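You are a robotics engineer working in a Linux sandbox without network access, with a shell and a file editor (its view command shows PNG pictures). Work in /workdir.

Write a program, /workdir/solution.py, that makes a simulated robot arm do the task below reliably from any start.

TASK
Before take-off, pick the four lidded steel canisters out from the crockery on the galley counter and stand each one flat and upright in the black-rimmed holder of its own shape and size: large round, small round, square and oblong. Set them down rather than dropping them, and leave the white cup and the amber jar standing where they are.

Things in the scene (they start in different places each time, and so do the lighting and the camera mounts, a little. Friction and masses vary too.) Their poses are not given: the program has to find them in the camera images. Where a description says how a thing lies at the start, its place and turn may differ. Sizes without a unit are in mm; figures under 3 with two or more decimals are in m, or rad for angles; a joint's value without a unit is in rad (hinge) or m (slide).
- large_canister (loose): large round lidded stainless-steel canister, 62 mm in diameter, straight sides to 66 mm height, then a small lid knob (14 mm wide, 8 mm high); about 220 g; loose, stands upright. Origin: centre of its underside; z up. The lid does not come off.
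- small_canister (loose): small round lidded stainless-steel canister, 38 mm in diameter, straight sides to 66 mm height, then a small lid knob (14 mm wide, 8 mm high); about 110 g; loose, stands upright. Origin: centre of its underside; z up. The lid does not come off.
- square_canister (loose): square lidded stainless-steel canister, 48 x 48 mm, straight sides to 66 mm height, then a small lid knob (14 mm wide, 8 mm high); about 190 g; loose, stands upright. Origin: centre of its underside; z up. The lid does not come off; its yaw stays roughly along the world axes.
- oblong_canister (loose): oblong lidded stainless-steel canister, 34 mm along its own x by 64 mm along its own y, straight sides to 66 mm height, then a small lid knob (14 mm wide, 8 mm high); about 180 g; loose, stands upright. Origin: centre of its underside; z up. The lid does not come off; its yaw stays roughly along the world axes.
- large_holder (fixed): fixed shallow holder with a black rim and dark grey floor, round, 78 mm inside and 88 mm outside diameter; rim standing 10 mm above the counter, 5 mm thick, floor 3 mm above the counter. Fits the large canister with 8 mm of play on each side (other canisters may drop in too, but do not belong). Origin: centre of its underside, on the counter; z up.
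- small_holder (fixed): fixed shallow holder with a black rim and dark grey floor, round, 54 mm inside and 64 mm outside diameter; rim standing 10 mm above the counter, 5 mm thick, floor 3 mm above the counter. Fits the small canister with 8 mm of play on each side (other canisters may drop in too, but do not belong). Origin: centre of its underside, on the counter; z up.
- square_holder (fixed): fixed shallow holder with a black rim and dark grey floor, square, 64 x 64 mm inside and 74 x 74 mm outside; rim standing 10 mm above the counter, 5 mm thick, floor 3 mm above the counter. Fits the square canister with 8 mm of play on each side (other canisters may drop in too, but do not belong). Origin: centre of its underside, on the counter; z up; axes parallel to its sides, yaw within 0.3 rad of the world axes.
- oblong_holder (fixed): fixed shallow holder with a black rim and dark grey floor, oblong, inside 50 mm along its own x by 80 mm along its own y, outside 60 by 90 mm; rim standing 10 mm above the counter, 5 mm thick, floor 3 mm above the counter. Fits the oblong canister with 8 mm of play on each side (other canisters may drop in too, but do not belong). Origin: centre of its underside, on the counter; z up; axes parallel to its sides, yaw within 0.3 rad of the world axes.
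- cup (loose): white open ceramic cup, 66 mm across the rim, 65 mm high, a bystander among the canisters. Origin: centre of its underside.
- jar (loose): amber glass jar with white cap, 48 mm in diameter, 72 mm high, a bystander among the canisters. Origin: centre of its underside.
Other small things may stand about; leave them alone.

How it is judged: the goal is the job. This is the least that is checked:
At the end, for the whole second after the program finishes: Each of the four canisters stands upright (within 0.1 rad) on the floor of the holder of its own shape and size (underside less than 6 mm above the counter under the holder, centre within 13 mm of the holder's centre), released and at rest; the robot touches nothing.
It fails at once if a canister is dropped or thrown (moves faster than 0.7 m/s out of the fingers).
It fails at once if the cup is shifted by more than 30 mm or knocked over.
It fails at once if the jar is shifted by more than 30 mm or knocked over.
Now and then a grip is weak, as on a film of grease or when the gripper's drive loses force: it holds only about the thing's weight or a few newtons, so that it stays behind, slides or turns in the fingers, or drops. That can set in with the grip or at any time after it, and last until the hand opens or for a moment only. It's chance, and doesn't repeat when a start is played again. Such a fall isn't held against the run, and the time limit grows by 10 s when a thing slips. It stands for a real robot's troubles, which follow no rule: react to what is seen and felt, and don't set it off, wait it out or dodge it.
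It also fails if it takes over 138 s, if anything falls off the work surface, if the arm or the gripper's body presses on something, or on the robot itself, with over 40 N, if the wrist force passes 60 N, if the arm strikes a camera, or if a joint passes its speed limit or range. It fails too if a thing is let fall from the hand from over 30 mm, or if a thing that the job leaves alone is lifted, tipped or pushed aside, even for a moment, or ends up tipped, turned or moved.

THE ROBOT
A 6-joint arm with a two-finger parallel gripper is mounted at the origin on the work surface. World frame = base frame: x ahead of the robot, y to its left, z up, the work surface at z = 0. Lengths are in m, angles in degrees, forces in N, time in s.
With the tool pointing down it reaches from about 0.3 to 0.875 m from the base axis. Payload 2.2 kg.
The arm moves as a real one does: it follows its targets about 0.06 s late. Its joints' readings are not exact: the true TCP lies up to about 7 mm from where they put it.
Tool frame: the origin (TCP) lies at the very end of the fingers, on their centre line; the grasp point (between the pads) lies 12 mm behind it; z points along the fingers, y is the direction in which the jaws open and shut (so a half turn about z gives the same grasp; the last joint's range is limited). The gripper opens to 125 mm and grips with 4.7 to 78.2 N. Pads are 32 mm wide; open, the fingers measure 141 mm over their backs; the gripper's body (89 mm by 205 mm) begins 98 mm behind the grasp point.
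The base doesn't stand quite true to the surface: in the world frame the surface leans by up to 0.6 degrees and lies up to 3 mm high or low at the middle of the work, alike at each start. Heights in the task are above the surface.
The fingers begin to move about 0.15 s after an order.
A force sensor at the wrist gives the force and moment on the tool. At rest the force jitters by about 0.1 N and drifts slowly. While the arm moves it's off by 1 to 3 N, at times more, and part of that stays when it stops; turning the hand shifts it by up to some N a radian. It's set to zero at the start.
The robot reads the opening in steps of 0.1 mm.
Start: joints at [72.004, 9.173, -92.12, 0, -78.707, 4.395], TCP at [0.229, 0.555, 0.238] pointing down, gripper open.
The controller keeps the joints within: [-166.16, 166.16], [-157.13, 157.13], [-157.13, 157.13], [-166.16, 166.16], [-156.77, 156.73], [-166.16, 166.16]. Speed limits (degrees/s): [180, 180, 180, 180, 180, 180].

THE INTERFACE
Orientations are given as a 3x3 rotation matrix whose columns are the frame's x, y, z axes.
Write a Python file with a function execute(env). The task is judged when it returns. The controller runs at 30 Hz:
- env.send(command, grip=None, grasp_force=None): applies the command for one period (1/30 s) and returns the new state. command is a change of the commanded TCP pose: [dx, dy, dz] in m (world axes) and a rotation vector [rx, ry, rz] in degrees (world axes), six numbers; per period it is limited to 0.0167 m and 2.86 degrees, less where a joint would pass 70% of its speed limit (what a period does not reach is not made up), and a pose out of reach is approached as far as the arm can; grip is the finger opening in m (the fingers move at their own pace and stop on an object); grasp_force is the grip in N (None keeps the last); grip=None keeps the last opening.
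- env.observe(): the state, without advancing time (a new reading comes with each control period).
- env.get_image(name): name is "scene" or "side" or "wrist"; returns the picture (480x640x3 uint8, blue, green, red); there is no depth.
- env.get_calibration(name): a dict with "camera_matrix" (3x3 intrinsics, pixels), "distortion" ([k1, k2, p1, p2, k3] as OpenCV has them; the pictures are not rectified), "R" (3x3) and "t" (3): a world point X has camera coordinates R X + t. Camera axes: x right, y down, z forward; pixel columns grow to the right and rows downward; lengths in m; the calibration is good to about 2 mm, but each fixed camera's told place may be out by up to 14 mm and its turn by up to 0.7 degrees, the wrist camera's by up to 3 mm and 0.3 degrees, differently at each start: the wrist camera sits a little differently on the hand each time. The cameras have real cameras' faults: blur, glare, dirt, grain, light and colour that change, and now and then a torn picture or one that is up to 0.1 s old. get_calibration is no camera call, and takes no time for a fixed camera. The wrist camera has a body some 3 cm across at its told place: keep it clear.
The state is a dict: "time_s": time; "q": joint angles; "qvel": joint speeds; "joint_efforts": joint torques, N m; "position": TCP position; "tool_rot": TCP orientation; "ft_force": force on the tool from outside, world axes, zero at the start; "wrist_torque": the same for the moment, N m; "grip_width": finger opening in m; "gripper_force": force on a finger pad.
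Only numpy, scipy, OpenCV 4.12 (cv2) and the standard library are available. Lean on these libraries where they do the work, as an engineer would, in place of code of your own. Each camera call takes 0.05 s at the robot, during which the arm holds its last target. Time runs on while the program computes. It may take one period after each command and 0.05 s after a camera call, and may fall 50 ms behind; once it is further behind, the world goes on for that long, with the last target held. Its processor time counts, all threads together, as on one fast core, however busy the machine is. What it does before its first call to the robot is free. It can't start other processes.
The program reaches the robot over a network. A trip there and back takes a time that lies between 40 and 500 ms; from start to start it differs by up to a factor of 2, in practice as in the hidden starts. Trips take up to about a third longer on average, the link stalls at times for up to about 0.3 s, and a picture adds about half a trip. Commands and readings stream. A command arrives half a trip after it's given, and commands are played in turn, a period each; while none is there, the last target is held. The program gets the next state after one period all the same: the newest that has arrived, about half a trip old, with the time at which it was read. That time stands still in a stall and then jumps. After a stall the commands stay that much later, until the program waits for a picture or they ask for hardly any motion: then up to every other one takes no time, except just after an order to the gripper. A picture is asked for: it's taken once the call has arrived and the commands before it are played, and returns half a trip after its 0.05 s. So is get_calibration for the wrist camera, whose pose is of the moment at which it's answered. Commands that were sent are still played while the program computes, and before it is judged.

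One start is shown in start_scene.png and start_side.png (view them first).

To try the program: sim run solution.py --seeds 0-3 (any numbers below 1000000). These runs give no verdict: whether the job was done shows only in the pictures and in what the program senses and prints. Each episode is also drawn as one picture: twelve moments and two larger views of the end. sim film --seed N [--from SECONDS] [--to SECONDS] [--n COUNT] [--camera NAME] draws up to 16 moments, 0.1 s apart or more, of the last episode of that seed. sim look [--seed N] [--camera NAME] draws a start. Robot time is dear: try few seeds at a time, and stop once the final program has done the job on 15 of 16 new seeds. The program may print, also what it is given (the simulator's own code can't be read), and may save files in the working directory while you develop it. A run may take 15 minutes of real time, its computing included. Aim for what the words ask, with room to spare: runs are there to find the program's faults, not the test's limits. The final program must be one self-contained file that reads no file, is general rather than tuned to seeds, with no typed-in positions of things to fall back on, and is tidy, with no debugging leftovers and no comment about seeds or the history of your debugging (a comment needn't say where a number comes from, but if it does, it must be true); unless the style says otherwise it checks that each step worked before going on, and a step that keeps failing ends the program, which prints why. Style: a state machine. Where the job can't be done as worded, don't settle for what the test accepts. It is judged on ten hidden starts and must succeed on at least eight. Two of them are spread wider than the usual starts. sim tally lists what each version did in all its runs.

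View /workdir/start_scene.png

View /workdir/start_side.png

```bash
cd /workdir; ls -la; sim --help; sim run --help; sim look --help; sim film --help; nproc; python3 -V
```

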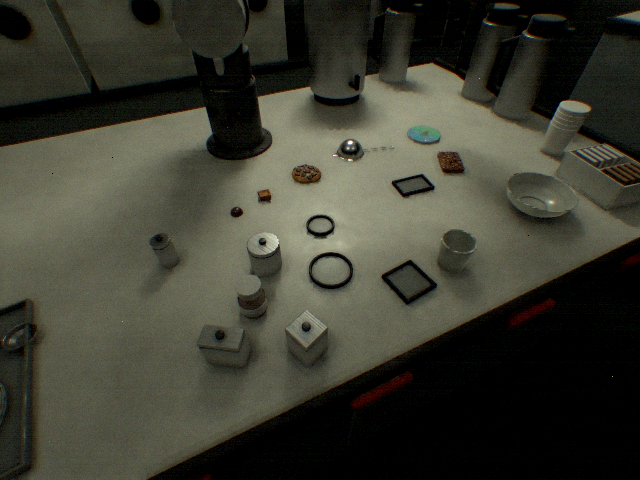

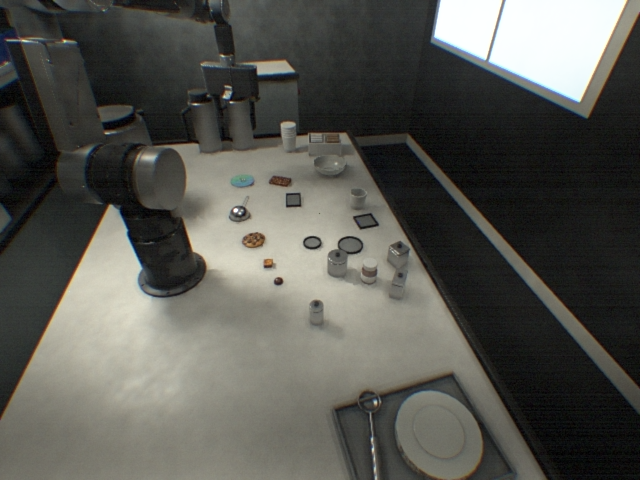

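```text
total 868
drwxr-xr-x  3 agent agent   4096 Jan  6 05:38 .
drwxr-xr-x 23 root  root    4096 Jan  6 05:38 ..
drwxr-xr-x  2 agent agent   4096 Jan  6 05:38 pics
-rw-r--r--  1 agent agent 461927 Jan  1  1970 start_scene.png
-rw-r--r--  1 agent agent 410452 Jan  1  1970 start_side.png
usage: sim [-h] {run,look,film,tally} ...

positional arguments:
  {run,look,film,tally}

options:
  -h, --help            show this help message and exit
usage: sim run [-h] [--seeds SEEDS] [--film] program

positional arguments:
  program

options:
  -h, --help     show this help message and exit
  --seeds SEEDS
  --film
usage: sim look [-h] [--seed SEED] [--camera CAMERA]

options:
  -h, --help       show this help message and exit
  --seed SEED
  --camera CAMERA
usage: sim film [-h] [--seed SEED] [--from START] [--to STOP] [--n N]
                [--camera CAMERA]

options:
  -h, --help       show this help message and exit
  --seed SEED
  --from START
  --to STOP
  --n N
  --camera CAMERA
4
Python 3.13.15
```

```bash
cd /workdir; for s in 1 2 3; do sim look --seed $s; done; sim look --seed 1 --camera wrist; ls pics; sim tally
```

```text
picture: /workdir/pics/look_1.png
picture: /workdir/pics/look_2.png
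picture: /workdir/pics/look_3.png
picture: /workdir/pics/look_4.png
look_1.png
look_2.png
look_3.png
look_4.png
no runs yet
```

View /workdir/pics/look_1.png

View /workdir/pics/look_2.png

View /workdir/pics/look_3.png

View /workdir/pics/look_4.png

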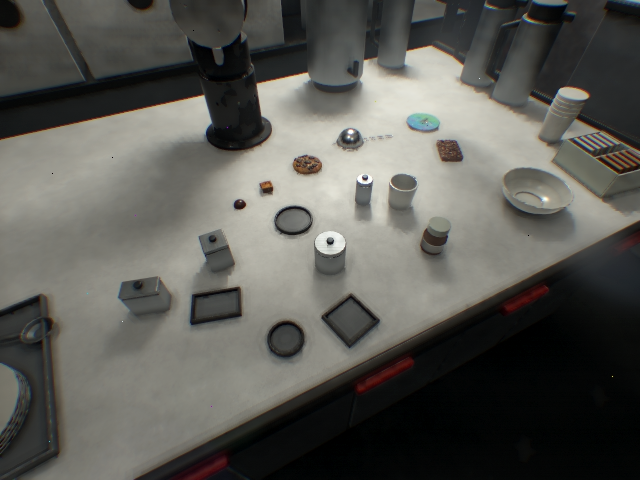

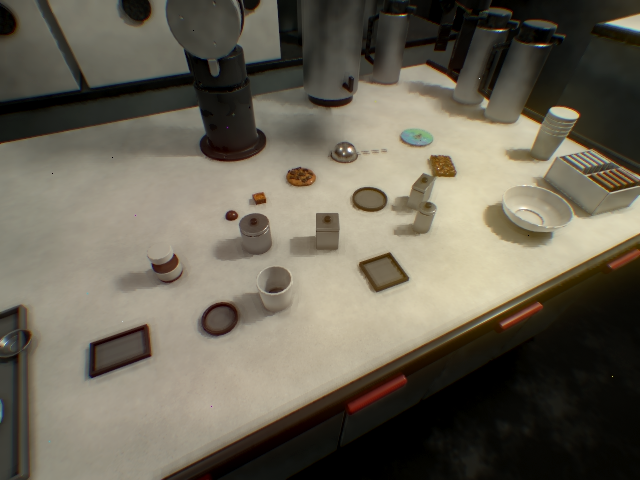

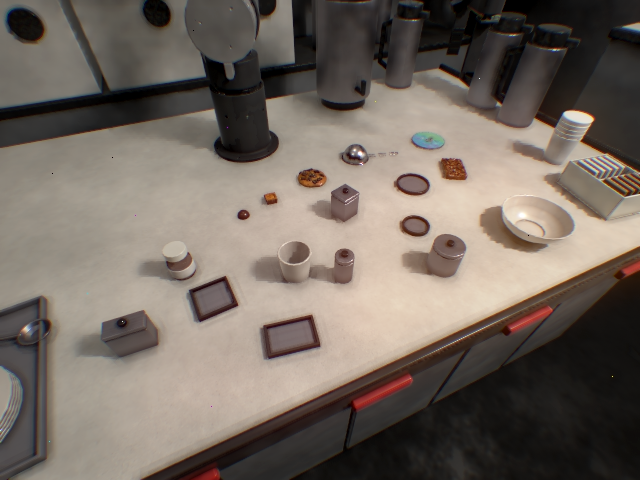

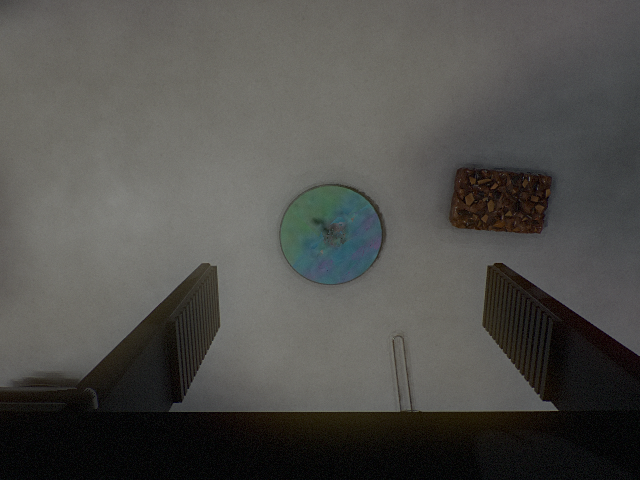

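```bash
cd /workdir; mkdir -p dev data; cat > dev/probe.py <<'E'
import numpy as np, cv2, time
def execute(env):
    np.set_printoptions(precision=4,suppress=True)
    s=env.observe(); print(s)
    for n in ("scene","side","wrist"):
        c=env.get_calibration(n); print(n,c); R=np.array(c['R']);t=np.array(c['t']); print('pos',-R.T@t, env.observe()['time_s'])
    T=np.array(s['tool_rot']);print('cam in tool',T.T@(-R.T@t-s['position']), T.T@R.T)
    for i in range(3):
        env.get_image('wrist'); print(env.observe()['time_s'])
    for i in range(25):
        s=env.send([0,0,0.004 if i<8 else 0,0,0,0]); print(s['time_s'],s['position'],s['ft_force'])
E
sim run dev/probe.py --seeds 1
```

```text
seed 1: ran (2.77 s)
  peaks (forces smoothed over 0.04 s; joint_speed as a share of its limit): {'wrist_N': 3.72, 'joint_speed': 0.09}
  printed:
    {'time_s': 0.0, 'q': array([ 72.008 ,   9.527 , -92.6905,   0.1371, -78.6916,   4.3945]), 'qvel': array([-0.0742,  0.3937, -0.6764,  0.1273, -0.06  ,  0.0815]), 'joint_efforts': array([  0.0027, -39.7387,  29.976 ,  -1.8318,  -0.109 ,   0.0056]), 'position': array([0.2259, 0.5498, 0.2294]), 'tool_rot': array([[ 0.3812,  0.9244, -0.0071],
           [ 0.9243, -0.3813, -0.0144],
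           [-0.016 , -0.0011, -0.9999]]), 'ft_force': array([0., 0., 0.]), 'wrist_torque': array([0.013 , 0.0086, 0.0049]), 'gripper_force': 0.0, 'grip_width': 0.12500799999999998}
    scene {'camera_matrix': array([[330.2667,   0.    , 319.5   ],
           [  0.    , 330.2667, 239.5   ],
           [  0.    ,   0.    ,   1.    ]]), 'distortion': array([-0.0033,  0.0014,  0.    ,  0.    ,  0.    ]), 'R': array([[ 0.4362,  0.8998, -0.0048],
           [ 0.676 , -0.3312, -0.6583],
           [-0.594 ,  0.2839, -0.7527]]), 't': array([-0.2468, -0.3418,  1.0109])}
    pos [ 0.9391 -0.1781  0.5348] 0.0
    side {'camera_matrix': array([[348.12,   0.  , 328.36],
           [  0.  , 348.12, 240.66],
           [  0.  ,   0.  ,   1.  ]]), 'distortion': array([0., 0., 0., 0., 0.]), 'R': array([[ 0.983 , -0.1833, -0.0093],
           [-0.1239, -0.6253, -0.7705],
           [ 0.1354,  0.7586, -0.6374]]), 't': array([-0.4835,  0.1077,  1.0857])}
    pos [ 0.3416 -0.8449  0.7705] 0.0
    wrist {'camera_matrix': array([[460.33,   0.  , 321.54],
           [  0.  , 460.23, 236.64],
           [  0.  ,   0.  ,   1.  ]]), 'distortion': array([ 0.007 , -0.0472, -0.0008,  0.0008,  0.0321]), 'R': array([[ 0.9238, -0.3828, -0.0012],
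           [-0.3698, -0.8933,  0.2555],
           [-0.0989, -0.2356, -0.9668]]), 't': array([0.0185, 0.5407, 0.5914])}
    pos [0.2414 0.6294 0.4336] 0.0417
    cam in tool [ 0.0762 -0.0163 -0.2054] [[-0.0016 -0.9708 -0.24  ]
     [ 1.     -0.0015 -0.0005]
     [ 0.0001 -0.24    0.9708]]
    0.2083
    0.3917
    0.55
    0.5833 [0.2259 0.5496 0.2292] [ 0.0828  0.0961 -0.2917]
    0.6167 [0.2259 0.5496 0.2291] [-0.019  -0.1059 -0.5278]
    0.65 [0.2258 0.5495 0.229 ] [ 0.0802 -0.1549 -0.7016]
    0.6833 [0.2258 0.5495 0.2291] [ 0.6132  0.8479 -1.5629]
    0.7167 [0.2254 0.5486 0.23  ] [ 0.0299 -0.0819 -3.8759]
    0.75 [0.2251 0.5477 0.2329] [-0.2653 -0.8798 -5.2076]
    0.7917 [0.2256 0.5487 0.2397] [-0.3771 -0.9891 -2.5631]
    0.8167 [0.2263 0.5502 0.2449] [-0.0617  0.0576 -1.3448]
    0.8583 [0.2273 0.5526 0.2536] [-0.2157  0.5883  0.0585]
    0.8833 [0.2278 0.5535 0.2582] [-0.0132  0.485   0.7258]
    0.925 [0.2282 0.5543 0.265 ] [-0.2162  0.0659  0.0413]
    0.95 [0.2283 0.5546 0.2684] [-0.1211 -0.8713  1.2236]
    0.9833 [0.2288 0.5557 0.2717] [ 0.4681 -0.0356  2.4641]
    1.025 [0.229  0.5564 0.273 ] [0.2733 0.7083 2.1816]
    1.05 [0.2288 0.556  0.2723] [-0.1297  0.236   1.1853]
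    1.0833 [0.2285 0.555  0.2709] [-0.4557 -0.5126 -1.2946]
    1.1167 [0.2284 0.5545 0.2701] [-0.0332 -0.4289 -2.1773]
    1.15 [0.2284 0.5545 0.2703] [ 0.0075 -0.5721 -1.4401]
    1.1833 [0.2285 0.5549 0.2709] [-0.1716 -0.1225 -0.1334]
    1.2167 [0.2285 0.5552 0.2713] [0.1091 0.4206 0.5665]
    1.25 [0.2285 0.555  0.271 ] [ 0.1256 -0.0034  0.1892]
    1.2833 [0.2284 0.5546 0.2705] [ 0.1765 -0.2572 -0.8427]
    1.3167 [0.2284 0.5545 0.2702] [ 0.1118 -0.2566 -1.1131]
    1.35 [0.2284 0.5547 0.2704] [ 0.0409 -0.2702 -0.6734]
    1.3917 [0.2285 0.555  0.271 ] [0.2521 0.0437 0.1084]
seed 1 drawn, picture: /workdir/pics/film_1_1.png
1 run
```

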